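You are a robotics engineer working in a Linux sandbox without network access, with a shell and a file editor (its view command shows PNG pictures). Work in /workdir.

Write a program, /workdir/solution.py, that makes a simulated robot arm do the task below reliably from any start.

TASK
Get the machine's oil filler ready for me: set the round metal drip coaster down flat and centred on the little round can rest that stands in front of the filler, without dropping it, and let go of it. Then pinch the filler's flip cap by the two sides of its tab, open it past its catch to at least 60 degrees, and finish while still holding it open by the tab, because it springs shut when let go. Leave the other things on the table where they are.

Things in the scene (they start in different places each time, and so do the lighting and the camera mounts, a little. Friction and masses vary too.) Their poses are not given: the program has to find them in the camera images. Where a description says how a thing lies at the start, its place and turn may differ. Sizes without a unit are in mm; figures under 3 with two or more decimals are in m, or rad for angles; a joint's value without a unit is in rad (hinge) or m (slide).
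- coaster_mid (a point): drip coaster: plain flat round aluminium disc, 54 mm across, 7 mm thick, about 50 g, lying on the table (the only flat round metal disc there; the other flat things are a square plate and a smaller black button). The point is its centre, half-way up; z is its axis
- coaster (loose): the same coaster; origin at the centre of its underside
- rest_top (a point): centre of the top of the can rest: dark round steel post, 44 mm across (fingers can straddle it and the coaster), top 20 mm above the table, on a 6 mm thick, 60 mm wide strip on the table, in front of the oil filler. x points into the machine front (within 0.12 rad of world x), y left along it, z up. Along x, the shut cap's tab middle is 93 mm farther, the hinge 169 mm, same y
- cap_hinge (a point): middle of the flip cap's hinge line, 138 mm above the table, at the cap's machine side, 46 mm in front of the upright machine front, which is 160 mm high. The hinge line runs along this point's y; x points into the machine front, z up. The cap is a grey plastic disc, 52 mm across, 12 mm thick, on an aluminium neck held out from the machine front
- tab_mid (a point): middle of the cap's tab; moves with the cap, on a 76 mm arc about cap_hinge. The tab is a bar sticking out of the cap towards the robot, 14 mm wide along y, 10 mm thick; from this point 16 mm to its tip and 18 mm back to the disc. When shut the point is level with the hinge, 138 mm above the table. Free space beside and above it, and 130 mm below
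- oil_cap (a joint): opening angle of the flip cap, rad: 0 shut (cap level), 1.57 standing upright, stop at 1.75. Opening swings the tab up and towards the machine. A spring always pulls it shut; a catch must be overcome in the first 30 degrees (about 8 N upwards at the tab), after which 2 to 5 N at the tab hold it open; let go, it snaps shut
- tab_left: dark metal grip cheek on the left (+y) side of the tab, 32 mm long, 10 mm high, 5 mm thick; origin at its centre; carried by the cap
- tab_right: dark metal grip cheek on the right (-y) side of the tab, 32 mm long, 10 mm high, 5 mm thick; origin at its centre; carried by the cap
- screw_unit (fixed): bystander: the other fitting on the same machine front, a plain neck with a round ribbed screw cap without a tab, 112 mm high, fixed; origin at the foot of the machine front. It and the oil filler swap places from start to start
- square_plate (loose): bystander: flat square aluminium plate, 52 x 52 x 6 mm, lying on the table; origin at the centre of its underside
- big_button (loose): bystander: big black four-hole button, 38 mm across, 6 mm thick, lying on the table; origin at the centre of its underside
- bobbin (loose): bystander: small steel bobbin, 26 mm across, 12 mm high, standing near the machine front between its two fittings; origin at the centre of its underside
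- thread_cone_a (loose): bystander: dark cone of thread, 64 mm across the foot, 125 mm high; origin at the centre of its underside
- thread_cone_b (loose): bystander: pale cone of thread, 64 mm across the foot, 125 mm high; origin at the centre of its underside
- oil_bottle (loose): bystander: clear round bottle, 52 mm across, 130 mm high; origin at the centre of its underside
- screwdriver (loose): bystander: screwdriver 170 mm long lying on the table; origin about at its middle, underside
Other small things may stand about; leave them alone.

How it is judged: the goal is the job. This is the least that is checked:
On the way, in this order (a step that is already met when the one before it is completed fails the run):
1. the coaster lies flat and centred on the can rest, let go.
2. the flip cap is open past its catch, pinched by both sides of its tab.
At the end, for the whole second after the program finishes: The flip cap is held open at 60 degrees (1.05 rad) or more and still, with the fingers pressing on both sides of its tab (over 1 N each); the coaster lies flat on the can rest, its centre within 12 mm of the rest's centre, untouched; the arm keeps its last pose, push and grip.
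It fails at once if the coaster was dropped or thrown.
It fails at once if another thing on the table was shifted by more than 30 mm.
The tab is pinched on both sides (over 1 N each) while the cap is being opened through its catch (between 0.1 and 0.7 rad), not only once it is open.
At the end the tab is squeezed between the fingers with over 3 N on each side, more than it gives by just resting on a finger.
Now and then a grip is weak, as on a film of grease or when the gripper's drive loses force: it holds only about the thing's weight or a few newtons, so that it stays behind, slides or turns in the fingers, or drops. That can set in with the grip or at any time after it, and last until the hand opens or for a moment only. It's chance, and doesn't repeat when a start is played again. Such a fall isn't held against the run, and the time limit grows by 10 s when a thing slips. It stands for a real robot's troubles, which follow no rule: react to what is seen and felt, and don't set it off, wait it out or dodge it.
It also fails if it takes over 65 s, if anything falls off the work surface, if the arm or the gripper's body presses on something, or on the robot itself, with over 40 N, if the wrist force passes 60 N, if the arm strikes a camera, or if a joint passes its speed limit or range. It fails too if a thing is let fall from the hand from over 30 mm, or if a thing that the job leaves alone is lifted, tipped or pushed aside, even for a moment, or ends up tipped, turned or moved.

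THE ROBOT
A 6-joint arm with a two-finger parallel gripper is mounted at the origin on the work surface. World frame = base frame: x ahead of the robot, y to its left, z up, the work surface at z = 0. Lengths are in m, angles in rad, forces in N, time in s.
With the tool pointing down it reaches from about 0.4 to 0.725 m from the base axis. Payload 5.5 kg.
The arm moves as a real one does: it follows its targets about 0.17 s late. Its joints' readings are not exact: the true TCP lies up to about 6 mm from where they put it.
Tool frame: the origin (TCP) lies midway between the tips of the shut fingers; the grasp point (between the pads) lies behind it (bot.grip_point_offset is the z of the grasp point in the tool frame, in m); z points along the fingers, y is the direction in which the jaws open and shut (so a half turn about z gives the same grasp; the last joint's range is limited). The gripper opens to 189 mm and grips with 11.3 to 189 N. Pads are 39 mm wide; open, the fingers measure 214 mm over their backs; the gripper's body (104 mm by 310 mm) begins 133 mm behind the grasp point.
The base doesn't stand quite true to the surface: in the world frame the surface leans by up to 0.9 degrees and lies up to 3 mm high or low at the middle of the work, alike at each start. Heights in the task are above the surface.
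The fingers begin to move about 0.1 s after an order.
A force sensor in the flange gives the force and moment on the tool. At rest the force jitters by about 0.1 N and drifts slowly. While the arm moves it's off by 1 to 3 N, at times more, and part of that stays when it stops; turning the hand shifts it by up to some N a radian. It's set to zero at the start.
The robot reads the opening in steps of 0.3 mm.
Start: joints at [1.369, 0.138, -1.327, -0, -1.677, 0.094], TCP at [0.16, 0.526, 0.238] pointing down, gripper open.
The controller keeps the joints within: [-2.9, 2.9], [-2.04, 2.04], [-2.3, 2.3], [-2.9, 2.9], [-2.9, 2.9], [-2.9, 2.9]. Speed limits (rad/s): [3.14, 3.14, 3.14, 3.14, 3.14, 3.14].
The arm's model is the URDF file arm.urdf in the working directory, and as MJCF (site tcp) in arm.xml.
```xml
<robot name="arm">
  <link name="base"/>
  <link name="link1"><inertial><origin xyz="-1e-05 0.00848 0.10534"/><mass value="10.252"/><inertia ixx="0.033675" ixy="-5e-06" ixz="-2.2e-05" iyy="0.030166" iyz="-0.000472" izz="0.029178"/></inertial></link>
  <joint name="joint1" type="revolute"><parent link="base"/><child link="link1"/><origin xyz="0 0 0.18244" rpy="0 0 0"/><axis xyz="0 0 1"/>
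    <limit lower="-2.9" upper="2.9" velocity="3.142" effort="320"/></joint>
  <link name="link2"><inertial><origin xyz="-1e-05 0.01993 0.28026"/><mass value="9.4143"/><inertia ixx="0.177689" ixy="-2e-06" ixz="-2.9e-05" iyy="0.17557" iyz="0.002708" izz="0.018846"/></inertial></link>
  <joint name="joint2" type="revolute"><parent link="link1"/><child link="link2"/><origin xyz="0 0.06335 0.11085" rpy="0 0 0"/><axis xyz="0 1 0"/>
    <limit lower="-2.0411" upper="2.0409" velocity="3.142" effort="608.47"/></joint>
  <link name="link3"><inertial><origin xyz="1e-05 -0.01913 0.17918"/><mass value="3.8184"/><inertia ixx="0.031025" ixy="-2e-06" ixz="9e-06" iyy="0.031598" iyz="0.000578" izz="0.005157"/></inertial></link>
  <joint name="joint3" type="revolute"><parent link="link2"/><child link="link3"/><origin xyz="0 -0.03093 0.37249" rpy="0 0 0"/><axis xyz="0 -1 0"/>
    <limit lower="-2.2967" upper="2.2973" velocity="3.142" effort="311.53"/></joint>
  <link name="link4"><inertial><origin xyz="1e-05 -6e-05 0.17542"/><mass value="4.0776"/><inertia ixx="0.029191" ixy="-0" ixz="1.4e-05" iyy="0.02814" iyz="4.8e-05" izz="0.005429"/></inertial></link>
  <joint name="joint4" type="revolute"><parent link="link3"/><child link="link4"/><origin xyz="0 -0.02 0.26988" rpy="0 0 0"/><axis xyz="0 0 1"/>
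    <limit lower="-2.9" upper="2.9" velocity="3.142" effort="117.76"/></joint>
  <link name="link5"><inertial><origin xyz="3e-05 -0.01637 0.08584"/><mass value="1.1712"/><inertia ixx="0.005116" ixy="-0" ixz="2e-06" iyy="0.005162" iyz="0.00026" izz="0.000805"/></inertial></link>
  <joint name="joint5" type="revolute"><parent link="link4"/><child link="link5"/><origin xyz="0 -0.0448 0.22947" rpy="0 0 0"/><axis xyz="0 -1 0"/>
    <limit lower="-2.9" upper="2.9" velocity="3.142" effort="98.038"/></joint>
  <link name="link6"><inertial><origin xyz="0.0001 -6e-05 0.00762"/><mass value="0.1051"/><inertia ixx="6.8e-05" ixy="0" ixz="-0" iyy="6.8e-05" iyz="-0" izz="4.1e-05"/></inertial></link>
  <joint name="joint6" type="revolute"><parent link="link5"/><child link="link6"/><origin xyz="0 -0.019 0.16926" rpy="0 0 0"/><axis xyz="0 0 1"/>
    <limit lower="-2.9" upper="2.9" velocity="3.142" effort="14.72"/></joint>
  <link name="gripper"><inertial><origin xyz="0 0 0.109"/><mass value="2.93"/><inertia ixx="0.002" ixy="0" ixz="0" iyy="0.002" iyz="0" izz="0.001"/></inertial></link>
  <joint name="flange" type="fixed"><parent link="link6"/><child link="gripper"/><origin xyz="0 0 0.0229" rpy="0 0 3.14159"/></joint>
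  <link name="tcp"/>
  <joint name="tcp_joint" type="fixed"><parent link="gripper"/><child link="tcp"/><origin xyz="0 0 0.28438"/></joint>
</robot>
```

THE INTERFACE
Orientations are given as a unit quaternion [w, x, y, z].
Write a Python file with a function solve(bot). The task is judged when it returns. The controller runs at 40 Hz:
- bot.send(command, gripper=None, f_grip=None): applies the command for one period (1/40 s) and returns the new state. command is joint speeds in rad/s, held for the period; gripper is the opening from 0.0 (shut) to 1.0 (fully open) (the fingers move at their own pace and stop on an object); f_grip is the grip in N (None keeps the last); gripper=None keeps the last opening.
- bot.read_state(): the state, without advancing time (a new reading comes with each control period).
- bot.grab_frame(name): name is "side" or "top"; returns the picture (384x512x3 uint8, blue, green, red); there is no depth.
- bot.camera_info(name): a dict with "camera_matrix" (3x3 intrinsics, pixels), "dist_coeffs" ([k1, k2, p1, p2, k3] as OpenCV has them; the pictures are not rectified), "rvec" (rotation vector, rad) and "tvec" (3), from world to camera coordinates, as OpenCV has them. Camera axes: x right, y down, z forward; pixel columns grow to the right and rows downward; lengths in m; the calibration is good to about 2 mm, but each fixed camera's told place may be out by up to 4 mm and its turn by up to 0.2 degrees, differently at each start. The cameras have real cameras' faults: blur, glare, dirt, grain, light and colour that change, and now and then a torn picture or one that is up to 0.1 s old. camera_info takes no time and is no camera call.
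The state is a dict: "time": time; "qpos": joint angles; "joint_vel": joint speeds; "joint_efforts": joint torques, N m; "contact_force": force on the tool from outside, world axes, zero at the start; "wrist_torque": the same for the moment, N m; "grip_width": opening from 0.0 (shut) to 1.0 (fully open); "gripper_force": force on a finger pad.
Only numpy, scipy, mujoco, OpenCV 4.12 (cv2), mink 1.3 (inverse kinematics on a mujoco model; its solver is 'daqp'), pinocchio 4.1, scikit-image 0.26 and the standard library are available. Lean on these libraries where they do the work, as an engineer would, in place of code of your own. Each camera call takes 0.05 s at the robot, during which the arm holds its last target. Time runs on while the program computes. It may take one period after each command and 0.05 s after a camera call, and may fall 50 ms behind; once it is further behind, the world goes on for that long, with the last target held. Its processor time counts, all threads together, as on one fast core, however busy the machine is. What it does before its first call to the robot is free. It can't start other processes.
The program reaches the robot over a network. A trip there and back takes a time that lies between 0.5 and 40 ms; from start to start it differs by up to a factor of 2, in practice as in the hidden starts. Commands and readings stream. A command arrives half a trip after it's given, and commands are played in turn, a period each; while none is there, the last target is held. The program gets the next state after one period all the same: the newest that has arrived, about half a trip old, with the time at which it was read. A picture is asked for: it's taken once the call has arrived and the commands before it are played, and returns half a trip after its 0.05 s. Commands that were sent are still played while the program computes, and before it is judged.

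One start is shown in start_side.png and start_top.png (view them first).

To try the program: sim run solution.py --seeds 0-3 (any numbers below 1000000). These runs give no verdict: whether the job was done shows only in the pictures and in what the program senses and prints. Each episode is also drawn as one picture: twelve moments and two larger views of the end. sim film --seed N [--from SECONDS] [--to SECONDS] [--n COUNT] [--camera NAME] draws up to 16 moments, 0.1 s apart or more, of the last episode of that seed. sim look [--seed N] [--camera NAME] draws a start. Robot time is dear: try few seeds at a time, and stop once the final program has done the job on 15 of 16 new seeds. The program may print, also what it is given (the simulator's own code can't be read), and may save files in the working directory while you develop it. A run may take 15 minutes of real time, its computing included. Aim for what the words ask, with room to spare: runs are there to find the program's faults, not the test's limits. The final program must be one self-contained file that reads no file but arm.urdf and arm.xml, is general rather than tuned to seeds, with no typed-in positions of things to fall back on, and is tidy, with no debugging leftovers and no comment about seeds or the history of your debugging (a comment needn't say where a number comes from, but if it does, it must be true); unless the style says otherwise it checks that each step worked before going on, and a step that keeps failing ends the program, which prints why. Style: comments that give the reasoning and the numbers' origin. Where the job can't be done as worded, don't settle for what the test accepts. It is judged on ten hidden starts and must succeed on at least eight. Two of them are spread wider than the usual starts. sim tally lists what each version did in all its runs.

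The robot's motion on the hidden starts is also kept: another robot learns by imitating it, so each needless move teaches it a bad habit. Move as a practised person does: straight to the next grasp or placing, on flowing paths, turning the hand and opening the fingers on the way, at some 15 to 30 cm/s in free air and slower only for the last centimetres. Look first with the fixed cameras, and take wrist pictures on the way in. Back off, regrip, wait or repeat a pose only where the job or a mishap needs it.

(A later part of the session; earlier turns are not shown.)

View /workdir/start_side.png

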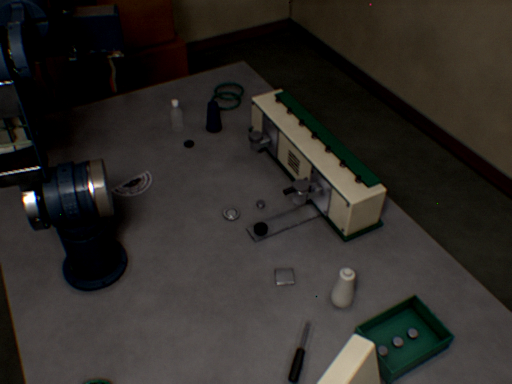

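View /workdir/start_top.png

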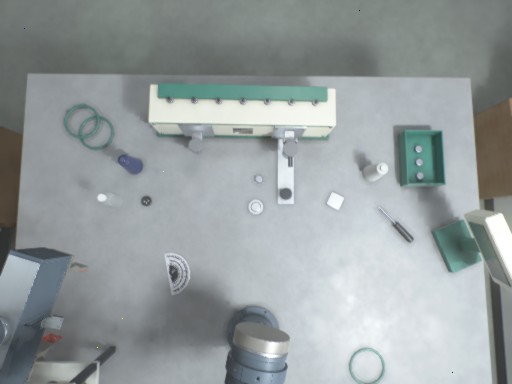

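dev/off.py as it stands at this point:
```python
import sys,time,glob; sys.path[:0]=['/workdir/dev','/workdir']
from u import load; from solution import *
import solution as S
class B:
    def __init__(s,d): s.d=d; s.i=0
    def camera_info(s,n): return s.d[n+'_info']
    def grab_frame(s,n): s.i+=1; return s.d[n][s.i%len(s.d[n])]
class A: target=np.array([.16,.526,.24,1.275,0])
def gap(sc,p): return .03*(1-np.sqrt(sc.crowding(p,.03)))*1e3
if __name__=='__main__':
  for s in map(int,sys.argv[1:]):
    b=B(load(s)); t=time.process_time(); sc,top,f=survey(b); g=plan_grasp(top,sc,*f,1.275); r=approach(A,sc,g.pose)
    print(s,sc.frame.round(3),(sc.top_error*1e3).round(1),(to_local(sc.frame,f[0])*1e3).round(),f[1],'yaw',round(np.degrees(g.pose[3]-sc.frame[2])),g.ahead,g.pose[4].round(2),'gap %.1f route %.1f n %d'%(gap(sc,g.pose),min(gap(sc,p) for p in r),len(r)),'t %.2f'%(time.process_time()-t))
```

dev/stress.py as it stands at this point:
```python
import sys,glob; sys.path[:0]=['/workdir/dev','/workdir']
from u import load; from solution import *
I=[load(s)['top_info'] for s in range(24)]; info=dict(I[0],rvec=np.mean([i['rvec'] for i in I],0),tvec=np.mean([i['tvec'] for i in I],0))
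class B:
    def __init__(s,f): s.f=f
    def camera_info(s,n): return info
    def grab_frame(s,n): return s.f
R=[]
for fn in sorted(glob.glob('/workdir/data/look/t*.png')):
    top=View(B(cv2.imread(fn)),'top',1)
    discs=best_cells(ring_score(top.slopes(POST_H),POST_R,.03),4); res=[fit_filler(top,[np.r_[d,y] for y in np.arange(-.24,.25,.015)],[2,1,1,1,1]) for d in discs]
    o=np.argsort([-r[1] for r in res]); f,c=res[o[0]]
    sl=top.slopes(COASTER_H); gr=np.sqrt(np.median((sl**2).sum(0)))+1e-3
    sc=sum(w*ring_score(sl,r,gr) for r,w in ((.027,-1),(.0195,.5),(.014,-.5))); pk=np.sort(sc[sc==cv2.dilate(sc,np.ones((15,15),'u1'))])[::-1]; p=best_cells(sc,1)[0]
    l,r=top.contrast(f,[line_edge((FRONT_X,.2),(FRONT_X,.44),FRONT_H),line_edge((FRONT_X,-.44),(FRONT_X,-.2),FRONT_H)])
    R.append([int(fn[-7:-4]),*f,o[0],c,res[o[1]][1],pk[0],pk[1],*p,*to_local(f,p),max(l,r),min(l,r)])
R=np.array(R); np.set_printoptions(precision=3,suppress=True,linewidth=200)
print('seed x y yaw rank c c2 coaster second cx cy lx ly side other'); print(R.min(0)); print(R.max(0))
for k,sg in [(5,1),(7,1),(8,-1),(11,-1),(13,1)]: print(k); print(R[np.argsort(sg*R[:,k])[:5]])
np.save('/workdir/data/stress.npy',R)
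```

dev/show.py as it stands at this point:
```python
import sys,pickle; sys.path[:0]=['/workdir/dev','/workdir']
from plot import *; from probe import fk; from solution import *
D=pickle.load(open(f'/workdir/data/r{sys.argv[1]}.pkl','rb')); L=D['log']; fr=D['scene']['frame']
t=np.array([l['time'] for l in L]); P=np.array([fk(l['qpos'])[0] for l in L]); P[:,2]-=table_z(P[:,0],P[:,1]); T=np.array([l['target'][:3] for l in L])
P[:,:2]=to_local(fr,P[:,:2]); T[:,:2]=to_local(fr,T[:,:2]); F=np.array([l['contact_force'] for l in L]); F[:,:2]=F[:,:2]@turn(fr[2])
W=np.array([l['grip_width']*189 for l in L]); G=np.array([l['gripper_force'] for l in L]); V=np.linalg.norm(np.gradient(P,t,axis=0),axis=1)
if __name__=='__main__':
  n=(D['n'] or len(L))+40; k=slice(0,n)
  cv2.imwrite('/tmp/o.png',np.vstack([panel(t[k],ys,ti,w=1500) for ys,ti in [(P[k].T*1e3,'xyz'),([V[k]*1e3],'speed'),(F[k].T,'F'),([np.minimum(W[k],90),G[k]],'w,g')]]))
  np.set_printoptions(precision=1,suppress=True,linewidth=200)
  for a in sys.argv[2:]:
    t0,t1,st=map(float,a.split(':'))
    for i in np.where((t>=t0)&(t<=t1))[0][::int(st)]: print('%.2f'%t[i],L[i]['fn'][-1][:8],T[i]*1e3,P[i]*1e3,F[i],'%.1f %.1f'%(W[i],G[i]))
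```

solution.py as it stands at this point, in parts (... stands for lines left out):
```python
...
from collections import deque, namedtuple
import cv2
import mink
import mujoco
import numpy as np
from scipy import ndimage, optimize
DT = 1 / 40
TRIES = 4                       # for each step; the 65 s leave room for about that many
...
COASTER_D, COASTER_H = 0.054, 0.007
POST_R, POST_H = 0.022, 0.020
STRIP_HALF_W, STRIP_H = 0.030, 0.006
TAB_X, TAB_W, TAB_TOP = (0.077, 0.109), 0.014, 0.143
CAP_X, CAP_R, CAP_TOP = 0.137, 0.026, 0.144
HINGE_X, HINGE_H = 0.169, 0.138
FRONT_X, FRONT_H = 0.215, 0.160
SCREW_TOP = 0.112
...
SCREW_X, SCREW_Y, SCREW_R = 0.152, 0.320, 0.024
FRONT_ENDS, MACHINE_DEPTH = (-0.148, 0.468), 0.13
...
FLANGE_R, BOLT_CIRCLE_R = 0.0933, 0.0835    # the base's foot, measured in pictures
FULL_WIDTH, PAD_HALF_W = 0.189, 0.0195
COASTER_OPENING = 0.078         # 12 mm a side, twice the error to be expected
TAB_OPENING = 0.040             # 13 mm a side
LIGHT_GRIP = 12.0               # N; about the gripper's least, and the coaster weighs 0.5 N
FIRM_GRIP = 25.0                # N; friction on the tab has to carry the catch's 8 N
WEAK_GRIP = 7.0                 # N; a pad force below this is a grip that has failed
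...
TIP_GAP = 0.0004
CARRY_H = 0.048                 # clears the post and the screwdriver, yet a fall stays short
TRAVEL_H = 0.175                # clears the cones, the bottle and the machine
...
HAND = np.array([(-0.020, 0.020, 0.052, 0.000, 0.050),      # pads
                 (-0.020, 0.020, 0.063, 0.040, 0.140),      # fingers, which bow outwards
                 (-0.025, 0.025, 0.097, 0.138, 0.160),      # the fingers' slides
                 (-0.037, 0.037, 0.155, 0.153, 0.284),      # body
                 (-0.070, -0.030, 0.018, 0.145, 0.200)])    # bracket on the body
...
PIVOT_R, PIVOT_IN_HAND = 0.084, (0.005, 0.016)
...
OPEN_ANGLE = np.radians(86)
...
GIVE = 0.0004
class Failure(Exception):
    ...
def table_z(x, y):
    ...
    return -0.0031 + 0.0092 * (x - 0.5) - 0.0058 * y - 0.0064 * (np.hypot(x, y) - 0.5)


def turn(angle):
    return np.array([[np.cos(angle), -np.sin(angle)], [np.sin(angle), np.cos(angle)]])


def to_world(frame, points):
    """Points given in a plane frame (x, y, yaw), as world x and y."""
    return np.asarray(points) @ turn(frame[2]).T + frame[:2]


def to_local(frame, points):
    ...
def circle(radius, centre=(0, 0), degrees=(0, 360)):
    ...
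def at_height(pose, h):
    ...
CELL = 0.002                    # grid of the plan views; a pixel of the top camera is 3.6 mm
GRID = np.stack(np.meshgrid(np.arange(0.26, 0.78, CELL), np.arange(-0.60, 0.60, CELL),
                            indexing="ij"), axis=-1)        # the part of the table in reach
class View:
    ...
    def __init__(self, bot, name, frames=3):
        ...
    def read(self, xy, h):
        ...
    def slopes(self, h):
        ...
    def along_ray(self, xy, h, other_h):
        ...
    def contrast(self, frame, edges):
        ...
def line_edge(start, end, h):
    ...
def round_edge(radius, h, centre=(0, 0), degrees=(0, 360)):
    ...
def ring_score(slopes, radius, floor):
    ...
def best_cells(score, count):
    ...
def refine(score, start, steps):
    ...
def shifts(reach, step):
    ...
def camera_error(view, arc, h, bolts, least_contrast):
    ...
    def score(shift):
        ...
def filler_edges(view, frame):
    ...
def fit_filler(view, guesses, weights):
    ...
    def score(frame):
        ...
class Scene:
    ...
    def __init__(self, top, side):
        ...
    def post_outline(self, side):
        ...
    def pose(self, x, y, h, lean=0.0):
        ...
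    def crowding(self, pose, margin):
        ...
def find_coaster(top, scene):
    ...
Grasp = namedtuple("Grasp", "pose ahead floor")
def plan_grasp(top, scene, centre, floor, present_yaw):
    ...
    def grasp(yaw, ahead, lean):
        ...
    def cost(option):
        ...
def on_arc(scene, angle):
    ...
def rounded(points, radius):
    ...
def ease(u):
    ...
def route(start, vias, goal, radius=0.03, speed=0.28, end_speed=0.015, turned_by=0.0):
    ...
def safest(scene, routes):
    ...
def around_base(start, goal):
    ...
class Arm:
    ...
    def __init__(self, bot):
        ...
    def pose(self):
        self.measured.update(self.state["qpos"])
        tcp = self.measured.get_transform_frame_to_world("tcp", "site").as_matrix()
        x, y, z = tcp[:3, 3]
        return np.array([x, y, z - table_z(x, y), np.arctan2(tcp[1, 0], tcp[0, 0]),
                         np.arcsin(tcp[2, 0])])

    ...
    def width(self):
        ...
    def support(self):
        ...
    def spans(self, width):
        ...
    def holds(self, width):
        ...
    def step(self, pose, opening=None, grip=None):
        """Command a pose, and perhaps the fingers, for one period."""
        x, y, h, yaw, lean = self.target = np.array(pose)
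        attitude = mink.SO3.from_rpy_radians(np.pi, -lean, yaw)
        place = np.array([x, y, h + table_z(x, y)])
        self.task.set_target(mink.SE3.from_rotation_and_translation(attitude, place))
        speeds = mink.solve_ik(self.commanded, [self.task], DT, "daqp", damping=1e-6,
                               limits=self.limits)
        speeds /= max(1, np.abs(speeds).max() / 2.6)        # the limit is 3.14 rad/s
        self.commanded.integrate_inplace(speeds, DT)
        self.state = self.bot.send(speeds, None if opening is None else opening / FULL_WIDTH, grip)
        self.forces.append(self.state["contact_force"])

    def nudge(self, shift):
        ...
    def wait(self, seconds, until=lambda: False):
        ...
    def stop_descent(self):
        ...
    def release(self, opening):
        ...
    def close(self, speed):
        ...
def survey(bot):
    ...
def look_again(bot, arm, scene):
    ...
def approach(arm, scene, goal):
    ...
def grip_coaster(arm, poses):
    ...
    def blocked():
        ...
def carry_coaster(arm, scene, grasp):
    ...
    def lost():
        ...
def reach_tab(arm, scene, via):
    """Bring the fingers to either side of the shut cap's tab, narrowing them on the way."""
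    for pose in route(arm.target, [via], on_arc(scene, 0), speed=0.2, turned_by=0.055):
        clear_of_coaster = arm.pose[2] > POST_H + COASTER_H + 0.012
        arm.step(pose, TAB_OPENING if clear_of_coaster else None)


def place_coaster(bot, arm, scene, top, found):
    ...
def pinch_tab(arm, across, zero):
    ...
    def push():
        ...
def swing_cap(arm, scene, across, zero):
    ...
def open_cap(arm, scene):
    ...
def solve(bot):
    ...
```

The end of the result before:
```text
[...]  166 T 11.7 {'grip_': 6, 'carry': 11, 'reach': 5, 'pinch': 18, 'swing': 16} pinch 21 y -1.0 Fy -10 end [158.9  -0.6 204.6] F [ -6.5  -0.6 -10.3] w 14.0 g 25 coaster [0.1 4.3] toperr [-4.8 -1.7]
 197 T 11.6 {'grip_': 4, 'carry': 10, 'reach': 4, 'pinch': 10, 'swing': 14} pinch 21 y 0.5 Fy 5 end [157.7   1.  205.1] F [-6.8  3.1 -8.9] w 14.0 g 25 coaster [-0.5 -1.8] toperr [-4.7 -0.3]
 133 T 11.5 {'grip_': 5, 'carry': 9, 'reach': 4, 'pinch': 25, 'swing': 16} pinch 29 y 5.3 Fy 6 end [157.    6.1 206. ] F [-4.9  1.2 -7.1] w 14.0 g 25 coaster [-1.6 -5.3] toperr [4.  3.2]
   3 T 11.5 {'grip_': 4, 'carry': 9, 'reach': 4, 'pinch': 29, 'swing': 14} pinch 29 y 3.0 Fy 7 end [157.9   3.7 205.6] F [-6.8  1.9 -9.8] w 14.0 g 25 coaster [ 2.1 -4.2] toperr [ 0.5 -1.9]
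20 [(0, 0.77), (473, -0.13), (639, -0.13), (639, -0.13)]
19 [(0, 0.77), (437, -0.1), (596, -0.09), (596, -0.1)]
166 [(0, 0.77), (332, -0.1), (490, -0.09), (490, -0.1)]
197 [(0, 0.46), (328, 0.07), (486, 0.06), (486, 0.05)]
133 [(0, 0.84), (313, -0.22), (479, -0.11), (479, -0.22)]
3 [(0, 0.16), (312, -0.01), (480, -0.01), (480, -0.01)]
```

```bash
cd /workdir; cat > /tmp/a.py <<'E'
import sys,pickle; sys.path[:0]=['/workdir/dev','/workdir']
from off import *
np.set_printoptions(precision=1,suppress=True,linewidth=200)
# seed: tab tip farther, final hand y on the tab
M={12:(None,-.5),21:(None,-1.2),143:(1.9,2.2),187:(-4.4,-2.6),9:(-.9,-.2),20:(-1.4,1.5),19:(-1.2,-.7),166:(-5.3,-.8),197:(-3.8,.8),133:(-.7,5.8),3:(-2.,3.4)}
A=[];y=[]
for s,(tx,ty) in M.items():
    used=pickle.load(open(f'data/r{s}.pkl','rb'))['scene']['frame']; sc,_,_=survey(B(load(s))); d=(used[:2]-sc.frame[:2])@turn(used[2])*1e3
    p=to_world(used,(.08,0)); R=turn(np.arctan2(p[1],p[0])-used[2])
    if tx is not None: A.append(R[0]); y.append(-tx-d[0])
    A.append(R[1]); y.append(-ty-d[1])
A=np.array(A);y=np.array(y); c=np.linalg.lstsq(A,y,rcond=None)[0]; print(c,y.std(),(y-A@c),(y-A@c).std())
E
python /tmp/a.py; python dev/show.py 133 8.0:9.3:1
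```

```text
[ 2.4 -1.8] 2.431149016067853 [-0.5  0.  -1.1  0.5  0.1  0.6 -1.9 -0.5 -1.5 -0.2 -1.7  1.   2.1  1.1  1.9  1.4 -0.7 -2.9  0.7 -0.8] 1.2842234051800132
8.00 place_co [ 74.9  -0.  118.4] [ 62.7  -2.5 111.9] [ 0.8 -1.6  0.5] 40.0 0.0
8.03 place_co [ 75.8   0.  119. ] [ 64.8  -2.5 113.3] [ 1.2 -1.6  0.5] 40.0 0.0
8.05 place_co [ 76.6   0.  119.6] [ 66.6  -2.5 114.7] [ 1.2 -1.6  0.9] 40.0 0.0
8.07 place_co [ 77.3  -0.  120.1] [ 68.2  -2.5 115.8] [ 1.7 -1.7  0.9] 40.0 0.0
8.10 place_co [ 77.9  -0.  120.5] [ 69.7  -2.4 116.9] [ 1.3 -1.6  0.9] 40.0 0.0
8.12 place_co [ 78.4  -0.  120.9] [ 71.1  -2.2 117.8] [ 1.1 -2.3  0.8] 40.0 0.0
8.15 place_co [ 78.9  -0.  121.2] [ 72.4  -2.1 118.6] [ 2.2 -1.9  1.4] 40.0 0.0
8.18 place_co [ 79.3  -0.  121.5] [ 73.5  -2.  119.2] [ 1.9 -1.8  0.7] 40.0 0.0
8.20 place_co [ 79.6  -0.  121.7] [ 74.6  -1.8 119.8] [ 1.8 -1.7  0.4] 40.0 0.0
8.22 place_co [ 79.8   0.  121.9] [ 75.5  -1.6 120.3] [ 1.7 -1.6  1.2] 40.0 0.0
8.25 place_co [ 80.  -0. 122.] [ 76.3  -1.4 120.8] [ 1.5 -0.7  0.6] 40.0 0.0
8.33 open_cap [ 80.  -0. 122.] [ 78.4  -0.9 121.8] [ 0.9 -0.9  1. ] 40.0 0.0
8.36 open_cap [ 80.  -0. 122.] [ 78.8  -0.8 122. ] [ 0.9 -1.2  0.7] 40.0 0.0
8.38 open_cap [ 80.  -0. 122.] [ 79.1  -0.7 122.1] [ 1.4 -1.   0.6] 40.0 0.0
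8.41 open_cap [ 80.  -0. 122.] [ 79.3  -0.6 122.3] [ 1.  -0.7  0.2] 40.0 0.0
8.43 open_cap [ 80.  -0. 122.] [ 79.5  -0.5 122.3] [ 0.9 -0.9  0.7] 40.0 0.0
8.46 open_cap [ 80.  -0. 122.] [ 79.7  -0.4 122.4] [ 1.  -1.1  0.8] 38.8 0.0
8.48 open_cap [ 80.  -0. 122.] [ 79.8  -0.3 122.4] [ 1.1 -1.3  0.6] 36.7 0.0
8.51 open_cap [ 80.  -0. 122.] [ 79.9  -0.3 122.4] [ 1.  -1.9  0.4] 34.1 0.0
8.53 open_cap [ 80.  -0. 122.] [ 80.   -0.2 122.4] [ 1.1 -1.8  0. ] 31.4 0.0
8.56 open_cap [ 80.  -0. 122.] [ 80.   -0.1 122.4] [ 1.2 -1.8  0.3] 28.4 0.0
8.58 open_cap [ 80.  -0. 122.] [ 80.   -0.1 122.4] [ 1.4 -1.5  1.1] 25.1 1.9
8.61 open_cap [ 80.  -0. 122.] [ 79.9   0.4 122.4] [ 3.1 19.7  1.6] 22.1 11.0
8.63 open_cap [ 80.  -0. 122.] [ 79.9   0.9 122.4] [ 5.4 23.8  2.9] 20.9 12.4
8.66 open_cap [ 80.  -0. 122.] [ 79.9   1.2 122.4] [ 2.9 22.6  4.1] 20.3 12.0
8.68 open_cap [ 80.  -0. 122.] [ 79.9   1.5 122.4] [ 3.9 23.4  3.8] 19.7 12.0
8.71 open_cap [ 80.  -0. 122.] [ 79.9   1.7 122.4] [ 3.2 22.7  4.3] 19.1 12.1
8.73 open_cap [ 80.  -0. 122.] [ 79.9   1.8 122.4] [ 2.9 22.5  4.4] 19.1 12.0
8.76 open_cap [ 80.  -0. 122.] [ 79.9   2.  122.4] [ 2.5 22.4  4.3] 18.8 12.0
8.78 open_cap [ 80.  -0. 122.] [ 79.9   2.  122.4] [ 2.5 22.6  4.8] 18.5 12.0
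8.81 open_cap [ 80.    1.4 122. ] [ 79.9   2.1 122.4] [ 2.4 22.2  4.2] 18.5 12.0
8.83 open_cap [ 80.    2.9 122. ] [ 79.9   2.1 122.4] [ 2.2 22.2  4.6] 18.5 12.0
8.86 open_cap [ 80.    4.3 122. ] [ 79.9   2.2 122.4] [ 1.2 21.7  4. ] 18.2 11.9
8.88 open_cap [ 80.    4.5 122. ] [ 79.9   2.5 122.4] [-0.7 21.2  4.5] 17.9 11.9
8.91 open_cap [ 80.    4.7 122. ] [ 80.    2.9 122.4] [-2.1 21.4  4.7] 17.0 11.9
8.93 open_cap [ 80.   5. 122.] [ 80.    3.5 122.4] [-3.7 22.7  5.1] 15.5 12.0
8.96 open_cap [ 80.    5.2 122. ] [ 80.    4.1 122.4] [-5.2 22.5  4.7] 14.3 12.1
8.98 open_cap [ 80.    5.4 122. ] [ 80.    4.6 122.4] [-6.6 16.7  5.8] 14.0 15.0
9.01 open_cap [ 80.    5.6 122. ] [ 80.    4.9 122.4] [-9.7 12.7  5.4] 14.0 10.5
9.03 open_cap [ 80.    5.7 122. ] [ 80.1   5.1 122.4] [-12.1   8.3   5.4] 14.0 12.0
9.06 open_cap [ 80.    5.7 122. ] [ 80.1   5.3 122.4] [-12.5   5.8   5.5] 14.0 23.7
9.08 open_cap [ 79.9   5.8 122. ] [ 80.1   5.4 122.4] [-14.3   3.7   5.3] 14.0 25.3
9.11 open_cap [ 79.8   5.8 122.1] [ 80.1   5.5 122.4] [-14.4   2.5   5.4] 14.0 25.0
9.13 open_cap [ 79.7   5.8 122.3] [ 80.1   5.5 122.4] [-14.9   1.7   5.5] 14.0 25.0
9.16 open_cap [ 79.5   5.8 122.6] [ 80.1   5.5 122.4] [-15.4   1.5   5.8] 14.0 25.0
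9.18 open_cap [ 79.4   5.8 123. ] [ 80.1   5.5 122.4] [-14.9   0.9   5.6] 14.0 25.0
9.21 open_cap [ 79.3   5.8 123.6] [ 80.1   5.5 122.4] [-14.4   1.1   4.5] 14.0 25.0
9.23 open_cap [ 79.2   5.8 124.3] [ 80.1   5.5 122.5] [-13.7   1.1   1.8] 14.0 25.0
9.26 open_cap [ 79.1   5.8 125.1] [ 80.1   5.6 122.6] [-12.4   0.6  -1.9] 14.0 25.0
9.28 open_cap [ 79.1   5.8 126. ] [ 80.    5.6 122.7] [-10.7   0.4  -4.9] 14.0 25.0
```

```bash
cd /workdir; python - <<'E'
s=open('solution.py').read()
def rep(a,b):
    global s
    assert s.count(a)==1,a
    s=s.replace(a,b)
rep('''def to_world(frame, points):''','''def reading_error(xy):
    """How far the tips really are from where the joint readings put them.

    2.4 mm outwards and 1.8 mm to the right, fitted to touches on the tab in eleven
    starts, which then scattered by 1.3 mm.
    """
    return turn(np.arctan2(xy[1], xy[0])) @ (0.0024, -0.0018)


def to_world(frame, points):''')
rep('''        x, y, z = tcp[:3, 3]
        return np.array([x, y, z - table_z(x, y), np.arctan2(tcp[1, 0], tcp[0, 0]),
                         np.arcsin(tcp[2, 0])])
''','''        xy, z = tcp[:2, 3], tcp[2, 3]
        return np.r_[xy + reading_error(xy), z - table_z(*xy),
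                     np.arctan2(tcp[1, 0], tcp[0, 0]), np.arcsin(tcp[2, 0])]
''')
rep('''        x, y, h, yaw, lean = self.target = np.array(pose)
        attitude = mink.SO3.from_rpy_radians(np.pi, -lean, yaw)
        place = np.array([x, y, h + table_z(x, y)])
''','''        self.target = np.array(pose)
        xy, (h, yaw, lean) = pose[:2] - reading_error(pose[:2]), pose[2:]
        attitude = mink.SO3.from_rpy_radians(np.pi, -lean, yaw)
        place = np.r_[xy, h + table_z(*xy)]
''')
rep('''    for pose in route(arm.target, [via], on_arc(scene, 0), speed=0.2, turned_by=0.055):
''','''    vias = [*around_base(arm.target, via), via]
    for pose in route(arm.target, vias, on_arc(scene, 0), speed=0.2, turned_by=0.055):
''')
open('solution.py','w').write(s)
E
sed -i 's/P\[:,2\]-=table_z(P\[:,0\],P\[:,1\]);/P[:,2]-=table_z(P[:,0],P[:,1]); P[:,:2]+=np.array([reading_error(p) for p in P]);/' dev/sum.py dev/show.py
cat > dev/stress2.py <<'E'
import sys,glob; sys.path[:0]=['/workdir/dev','/workdir']
from off import *
I=[load(s) for s in range(24)]; info=dict(I[0]['top_info'],rvec=np.mean([i['top_info']['rvec'] for i in I],0),tvec=np.mean([i['top_info']['tvec'] for i in I],0))
out=[]
for fn in sorted(glob.glob('/workdir/data/look/t*.png')):
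    s=int(fn[-7:-4]); b=B(dict(top_info=info,top=[cv2.imread(fn)],side_info=I[0]['side_info'],side=[np.full((384,512,3),90,'u1')]))
    try: sc,top,f=survey(b)
    except Failure as e: print(s,e); continue
    g=plan_grasp(top,sc,*f,1.275); c=f[0]+sc.top_error
    k=np.arange(.12,-.12,-.001); G=np.stack(np.meshgrid(k,k,indexing='ij'),-1)+c; im=top.read(G,.007)
    p=cv2.cvtColor(np.clip(128+(im-np.median(im))*400,0,255).astype('u1'),cv2.COLOR_GRAY2BGR)
    for a,bb in [(.02,.052),(.02,.063)]: cv2.polylines(p,[np.round(120-(to_world(g.pose[[0,1,3]],[(a,bb),(a,-bb),(-a,-bb),(-a,bb)])-f[0])[:,::-1]*1e3).astype('i4')],True,(0,0,255),1,16)
    cv2.putText(p,'%d %d %.0f'%(s,np.degrees(g.pose[3]-sc.frame[2]),f[1]*1e3),(3,15),0,.55,(0,255,255),2)
    d=np.linalg.norm(G-c,axis=-1); out.append((f[0][1],np.std(cv2.Laplacian(cv2.GaussianBlur(im,(0,0),3),-1)[(d>.042)&(d<.07)]),abs(g.pose[3]-sc.frame[2]),p))
T=[o[3] for o in sorted(out,key=lambda o:-o[0])[:16]]+[o[3] for o in sorted(out,key=lambda o:-o[1])[:16]]+[o[3] for o in sorted(out,key=lambda o:-o[2])[:16]]
cv2.imwrite('/tmp/o.png',np.vstack([np.hstack(T[i:i+8]) for i in range(0,48,8)])); print(len(out),np.sort(np.degrees([o[2] for o in out])).round()[::6])
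E
python dev/stress2.py
```

View /tmp/o.png

```text
120 [ 0.  0.  0.  1.  1.  1.  1.  1.  1.  2.  2.  2.  2.  3.  6. 13. 15. 27.
 36. 43.]
```

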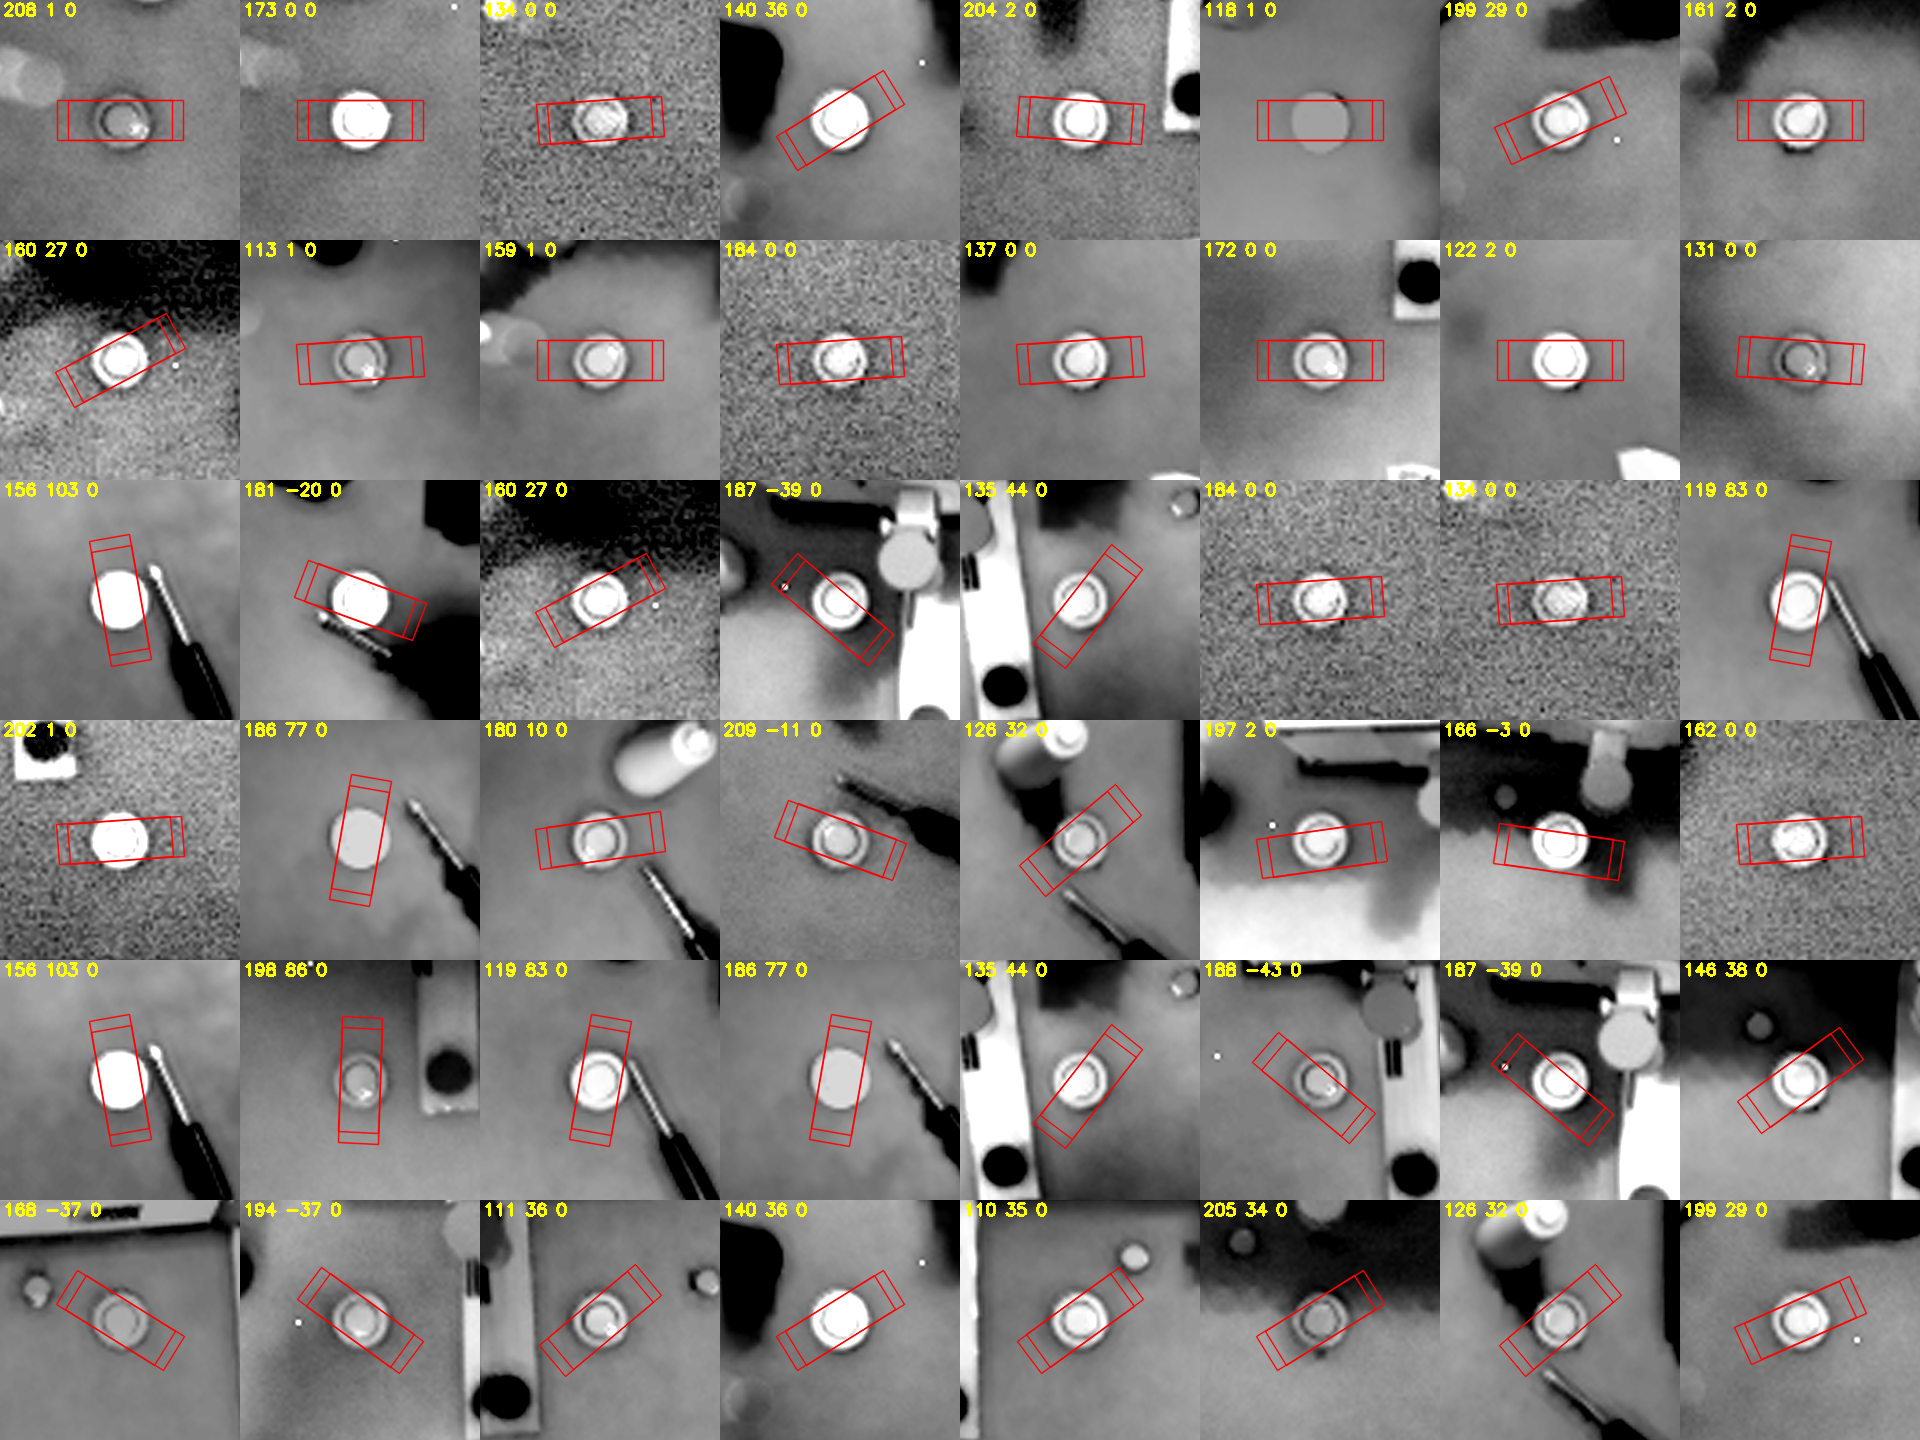

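```bash
cd /workdir; cat > /tmp/a.py <<'E'
import sys,glob; sys.path[:0]=['/workdir/dev','/workdir']
from off import *
np.set_printoptions(precision=2,suppress=True,linewidth=200)
I=[load(s) for s in range(24)]; info=dict(I[0]['top_info'],rvec=np.mean([i['top_info']['rvec'] for i in I],0),tvec=np.mean([i['top_info']['tvec'] for i in I],0))
R=np.load('data/stress.npy'); out=[];F=[];T=[]
for r in R:
    top=View(B(dict(top_info=info,top=[cv2.imread('data/look/t%d.png'%r[0])])),'top',1)
    sl=top.slopes(.13); M=[-ring_score(sl,rr,.02) for rr in (.009,.011,.013)]; m=M[1]
    box=(GRID[...,1]>.44)&(GRID[...,0]>.40)&(GRID[...,0]<.585); p=best_cells(np.where(box,m,-1).astype('f4'),1)[0]; ij=tuple(np.round((p-GRID[0,0])/CELL).astype(int))
    out.append([r[0],*p,*[x[ij] for x in M],np.linalg.norm(p-r[9:11])])
    k=np.arange(.04,-.04,-.001); T.append((m[ij],cv2.normalize(top.read(np.stack(np.meshgrid(k,k,indexing='ij'),-1)+p,.13),None,0,255,cv2.NORM_MINMAX).astype('u1')))
    for q in best_cells(m,25):
        ij=tuple(np.round((q-GRID[0,0])/CELL).astype(int)); d=np.linalg.norm(q-r[9:11])
        if m[ij]>.55 and d<.13 and np.linalg.norm(q-p)>.01 and np.linalg.norm(top.along_ray(q,.13,.007)-r[9:11])>.03: F.append([r[0],*q,*to_local(r[1:4],q),m[ij],d])
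o=np.array(out); print(o.min(0),o.max(0),o.mean(0)); print(o[np.argsort(o[:,4])[:12]]); print(o[np.argsort(o[:,6])[:6]]); print(np.array(F))
T=[t for _,t in sorted(T,key=lambda t:t[0])]; cv2.imwrite('/tmp/o.png',np.vstack([np.hstack(T[i:i+20]) for i in range(0,120,20)]))
E
python /tmp/a.py
```

View /tmp/o.png

```text
[100.     0.41   0.45   0.49   0.55   0.57   0.08] [219.     0.58   0.59   0.95   0.98   0.98   0.98] [159.5    0.49   0.51   0.83   0.94   0.94   0.52]
[[135.     0.58   0.47   0.49   0.55   0.57   0.36]
 [131.     0.47   0.52   0.67   0.78   0.76   0.18]
 [198.     0.52   0.51   0.65   0.82   0.82   0.22]
 [123.     0.53   0.51   0.77   0.83   0.69   0.81]
 [116.     0.46   0.55   0.55   0.84   0.9    0.45]
 [207.     0.51   0.59   0.8    0.84   0.84   0.52]
 [168.     0.47   0.52   0.68   0.84   0.86   0.58]
 [145.     0.44   0.5    0.78   0.84   0.77   0.78]
 [118.     0.48   0.51   0.6    0.85   0.86   0.14]
 [103.     0.51   0.56   0.7    0.87   0.84   0.6 ]
 [208.     0.54   0.58   0.66   0.87   0.93   0.09]
 [180.     0.45   0.56   0.75   0.88   0.82   0.97]]
[[159.     0.47   0.46   0.84   0.94   0.95   0.08]
 [208.     0.54   0.58   0.66   0.87   0.93   0.09]
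 [173.     0.51   0.53   0.71   0.89   0.93   0.1 ]
 [160.     0.52   0.49   0.73   0.92   0.94   0.11]
 [134.     0.5    0.49   0.83   0.95   0.96   0.11]
 [161.     0.48   0.53   0.89   0.96   0.96   0.12]]
[[100.     0.57   0.03   0.12  -0.22   0.92   0.08]
 [101.     0.57  -0.03   0.12   0.27   0.95   0.1 ]
 [103.     0.58  -0.03   0.09  -0.29   0.93   0.1 ]
 [107.     0.59   0.03   0.07   0.17   0.93   0.12]
 [107.     0.5   -0.11  -0.04   0.03   0.78   0.1 ]
 [109.     0.53  -0.     0.09  -0.3    0.94   0.11]
 [110.     0.59  -0.     0.12  -0.19   0.94   0.06]
 [110.     0.62   0.15   0.15  -0.04   0.72   0.12]
 [110.     0.59   0.15   0.12  -0.04   0.56   0.11]
 [111.     0.55   0.01   0.09  -0.2    0.83   0.11]
 [111.     0.62   0.18   0.17  -0.03   0.69   0.11]
 [111.     0.42   0.17  -0.03  -0.03   0.59   0.12]
 [112.     0.56  -0.02   0.08  -0.26   0.94   0.09]
 [115.     0.69  -0.47   0.11  -0.36   0.85   0.1 ]
 [115.     0.67  -0.41   0.1   -0.29   0.61   0.05]
 [115.     0.69  -0.45   0.12  -0.33   0.6    0.08]
 [116.     0.55   0.01   0.09   0.23   0.72   0.12]
 [117.     0.57   0.02   0.08   0.23   0.96   0.1 ]
 [123.     0.43  -0.17   0.03   0.     0.57   0.12]
 [124.     0.46   0.23  -0.04  -0.01   0.76   0.12]
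 [125.     0.46  -0.08  -0.04   0.03   0.65   0.12]
 [126.     0.61  -0.56   0.06  -0.72   0.96   0.13]
 [126.     0.57  -0.56   0.01  -0.71   0.95   0.12]
 [126.     0.65  -0.39   0.11  -0.56   0.7    0.1 ]
 [126.     0.63  -0.33   0.11  -0.5    0.65   0.12]
 [130.     0.53  -0.02   0.11  -0.16   0.96   0.1 ]
 [131.     0.57   0.35   0.08   0.18   0.57   0.11]
 [132.     0.47   0.37   0.1    0.27   0.64   0.12]
 [132.     0.47   0.34   0.09   0.23   0.58   0.09]
 [133.     0.58   0.02   0.12   0.24   0.88   0.05]
 [133.     0.65   0.09   0.18   0.31   0.71   0.11]
 [133.     0.63   0.06   0.16   0.28   0.58   0.09]
 [135.     0.4    0.16  -0.03  -0.03   0.71   0.12]
 [135.     0.59   0.18   0.17  -0.04   0.63   0.1 ]
 [135.     0.58   0.02   0.13  -0.2    0.62   0.12]
 [135.     0.56   0.18   0.13  -0.04   0.61   0.08]
 [135.     0.6    0.15   0.16  -0.06   0.6    0.09]
 [139.     0.64  -0.45   0.2   -0.26   0.75   0.12]
 [139.     0.63  -0.39   0.19  -0.2    0.62   0.07]
 [141.     0.41  -0.2   -0.04   0.     0.78   0.12]
 [143.     0.59   0.13   0.19   0.31   0.71   0.06]
 [143.     0.56   0.22   0.17   0.4    0.62   0.12]
 [143.     0.61   0.02   0.2    0.21   0.57   0.1 ]
 [143.     0.61   0.07   0.2    0.26   0.55   0.08]
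 [146.     0.53   0.05   0.11   0.16   0.93   0.05]
 [146.     0.62  -0.     0.2    0.11   0.57   0.13]
 [147.     0.47  -0.37  -0.02  -0.61   0.57   0.07]
 [149.     0.47  -0.25  -0.04   0.01   0.79   0.13]
 [149.     0.47  -0.22  -0.04   0.04   0.76   0.09]
 [152.     0.47   0.24  -0.04  -0.01   0.69   0.11]
 [152.     0.28   0.26  -0.22   0.02   0.55   0.13]
 [155.     0.57   0.04   0.09   0.28   0.99   0.08]
 [158.     0.46  -0.05  -0.04  -0.01   0.74   0.09]
 [158.     0.46  -0.01  -0.04   0.02   0.71   0.12]
 [160.     0.65   0.47   0.17   0.32   0.59   0.09]
 [163.     0.57   0.02   0.14   0.19   0.94   0.08]
 [163.     0.65  -0.13   0.2    0.03   0.76   0.11]
 [163.     0.63  -0.16   0.19   0.01   0.73   0.12]
 [163.     0.64  -0.05   0.2    0.11   0.61   0.09]
 [163.     0.63   0.04   0.2    0.2    0.61   0.13]
 [163.     0.57  -0.13   0.12   0.04   0.55   0.07]
 [164.     0.68   0.18   0.19   0.3    0.7    0.13]
 [166.     0.57   0.02   0.13  -0.23   0.92   0.06]
 [166.     0.62  -0.07   0.18  -0.31   0.61   0.08]
 [167.     0.39  -0.05  -0.03   0.02   0.77   0.09]
 [167.     0.39  -0.09  -0.03  -0.01   0.75   0.13]
 [168.     0.56   0.03   0.14   0.22   0.83   0.08]
 [168.     0.6   -0.16   0.16   0.04   0.61   0.12]
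 [169.     0.52   0.11   0.12   0.14   0.86   0.07]
 [169.     0.39  -0.02  -0.03   0.02   0.79   0.13]
 [169.     0.52  -0.01   0.1    0.02   0.61   0.12]
 [170.     0.41   0.19  -0.03  -0.     0.57   0.13]
 [171.     0.46  -0.21  -0.04   0.     0.77   0.12]
 [172.     0.41   0.25  -0.03  -0.01   0.81   0.12]
 [175.     0.55  -0.03   0.09  -0.2    0.97   0.1 ]
 [176.     0.55   0.04   0.13   0.2    0.91   0.09]
 [176.     0.63  -0.03   0.2    0.12   0.69   0.1 ]
 [176.     0.6   -0.11   0.17   0.04   0.68   0.1 ]
 [176.     0.63  -0.06   0.2    0.08   0.58   0.11]
 [179.     0.55  -0.03   0.08   0.2    0.93   0.13]
 [179.     0.43  -0.18  -0.03   0.04   0.79   0.12]
 [180.     0.59  -0.46   0.09  -0.27   0.7    0.09]
 [180.     0.62  -0.48   0.12  -0.28   0.57   0.12]
 [180.     0.56  -0.4    0.05  -0.21   0.55   0.04]
 [181.     0.55  -0.52   0.1   -0.8    0.6    0.11]
 [183.     0.59  -0.03   0.07   0.08   0.68   0.09]
 [186.     0.32  -0.48  -0.15  -0.35   0.66   0.12]
 [187.     0.59   0.4    0.15   0.19   0.67   0.11]
 [187.     0.62   0.21   0.18   0.     0.66   0.11]
 [187.     0.56   0.37   0.12   0.16   0.57   0.07]
 [188.     0.66   0.29   0.21   0.12   0.61   0.11]
 [189.     0.59   0.01   0.12   0.27   0.98   0.11]
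 [192.     0.54  -0.01   0.07   0.19   0.93   0.1 ]
 [192.     0.42  -0.14  -0.04   0.04   0.79   0.09]
 [192.     0.42  -0.18  -0.04  -0.     0.74   0.12]
 [193.     0.56   0.01   0.12   0.24   0.84   0.06]
 [194.     0.71   0.29   0.21   0.13   0.57   0.12]
 [196.     0.44   0.18  -0.03   0.     0.81   0.11]
 [196.     0.45   0.14  -0.03  -0.03   0.79   0.07]
 [197.     0.63   0.29   0.23   0.43   0.59   0.07]
 [198.     0.43   0.21  -0.04  -0.     0.67   0.1 ]
 [198.     0.43   0.18  -0.04  -0.04   0.66   0.13]
 [201.     0.55   0.03   0.06  -0.08   0.92   0.07]
 [201.     0.46   0.12  -0.04   0.01   0.72   0.11]
 [201.     0.46   0.09  -0.04  -0.02   0.71   0.08]
 [202.     0.45  -0.13  -0.04  -0.     0.82   0.09]
 [202.     0.45  -0.09  -0.03   0.03   0.75   0.12]
 [204.     0.37   0.31  -0.03  -0.01   0.81   0.13]
 [205.     0.57   0.01   0.1   -0.25   0.91   0.1 ]
 [206.     0.57  -0.04   0.09   0.19   0.94   0.1 ]
 [206.     0.44  -0.19  -0.04   0.04   0.74   0.1 ]
 [206.     0.44  -0.22  -0.04   0.01   0.74   0.13]
 [206.     0.62  -0.19   0.15   0.04   0.64   0.13]
 [206.     0.59  -0.19   0.12   0.04   0.56   0.1 ]
 [210.     0.46  -0.07  -0.04  -0.01   0.8    0.11]
 [213.     0.57   0.02   0.15  -0.25   0.95   0.06]
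 [213.     0.61  -0.04   0.19  -0.31   0.67   0.12]
 [214.     0.41  -0.16  -0.03  -0.     0.74   0.12]
 [215.     0.53   0.04   0.02  -0.11   0.94   0.07]
 [215.     0.47   0.15  -0.04   0.01   0.78   0.1 ]
 [215.     0.47   0.12  -0.04  -0.03   0.77   0.07]
 [216.     0.63  -0.41   0.1   -0.31   0.62   0.13]
 [217.     0.57  -0.02   0.07   0.23   0.95   0.13]
 [218.     0.59  -0.5    0.04  -0.32   0.58   0.13]]
```

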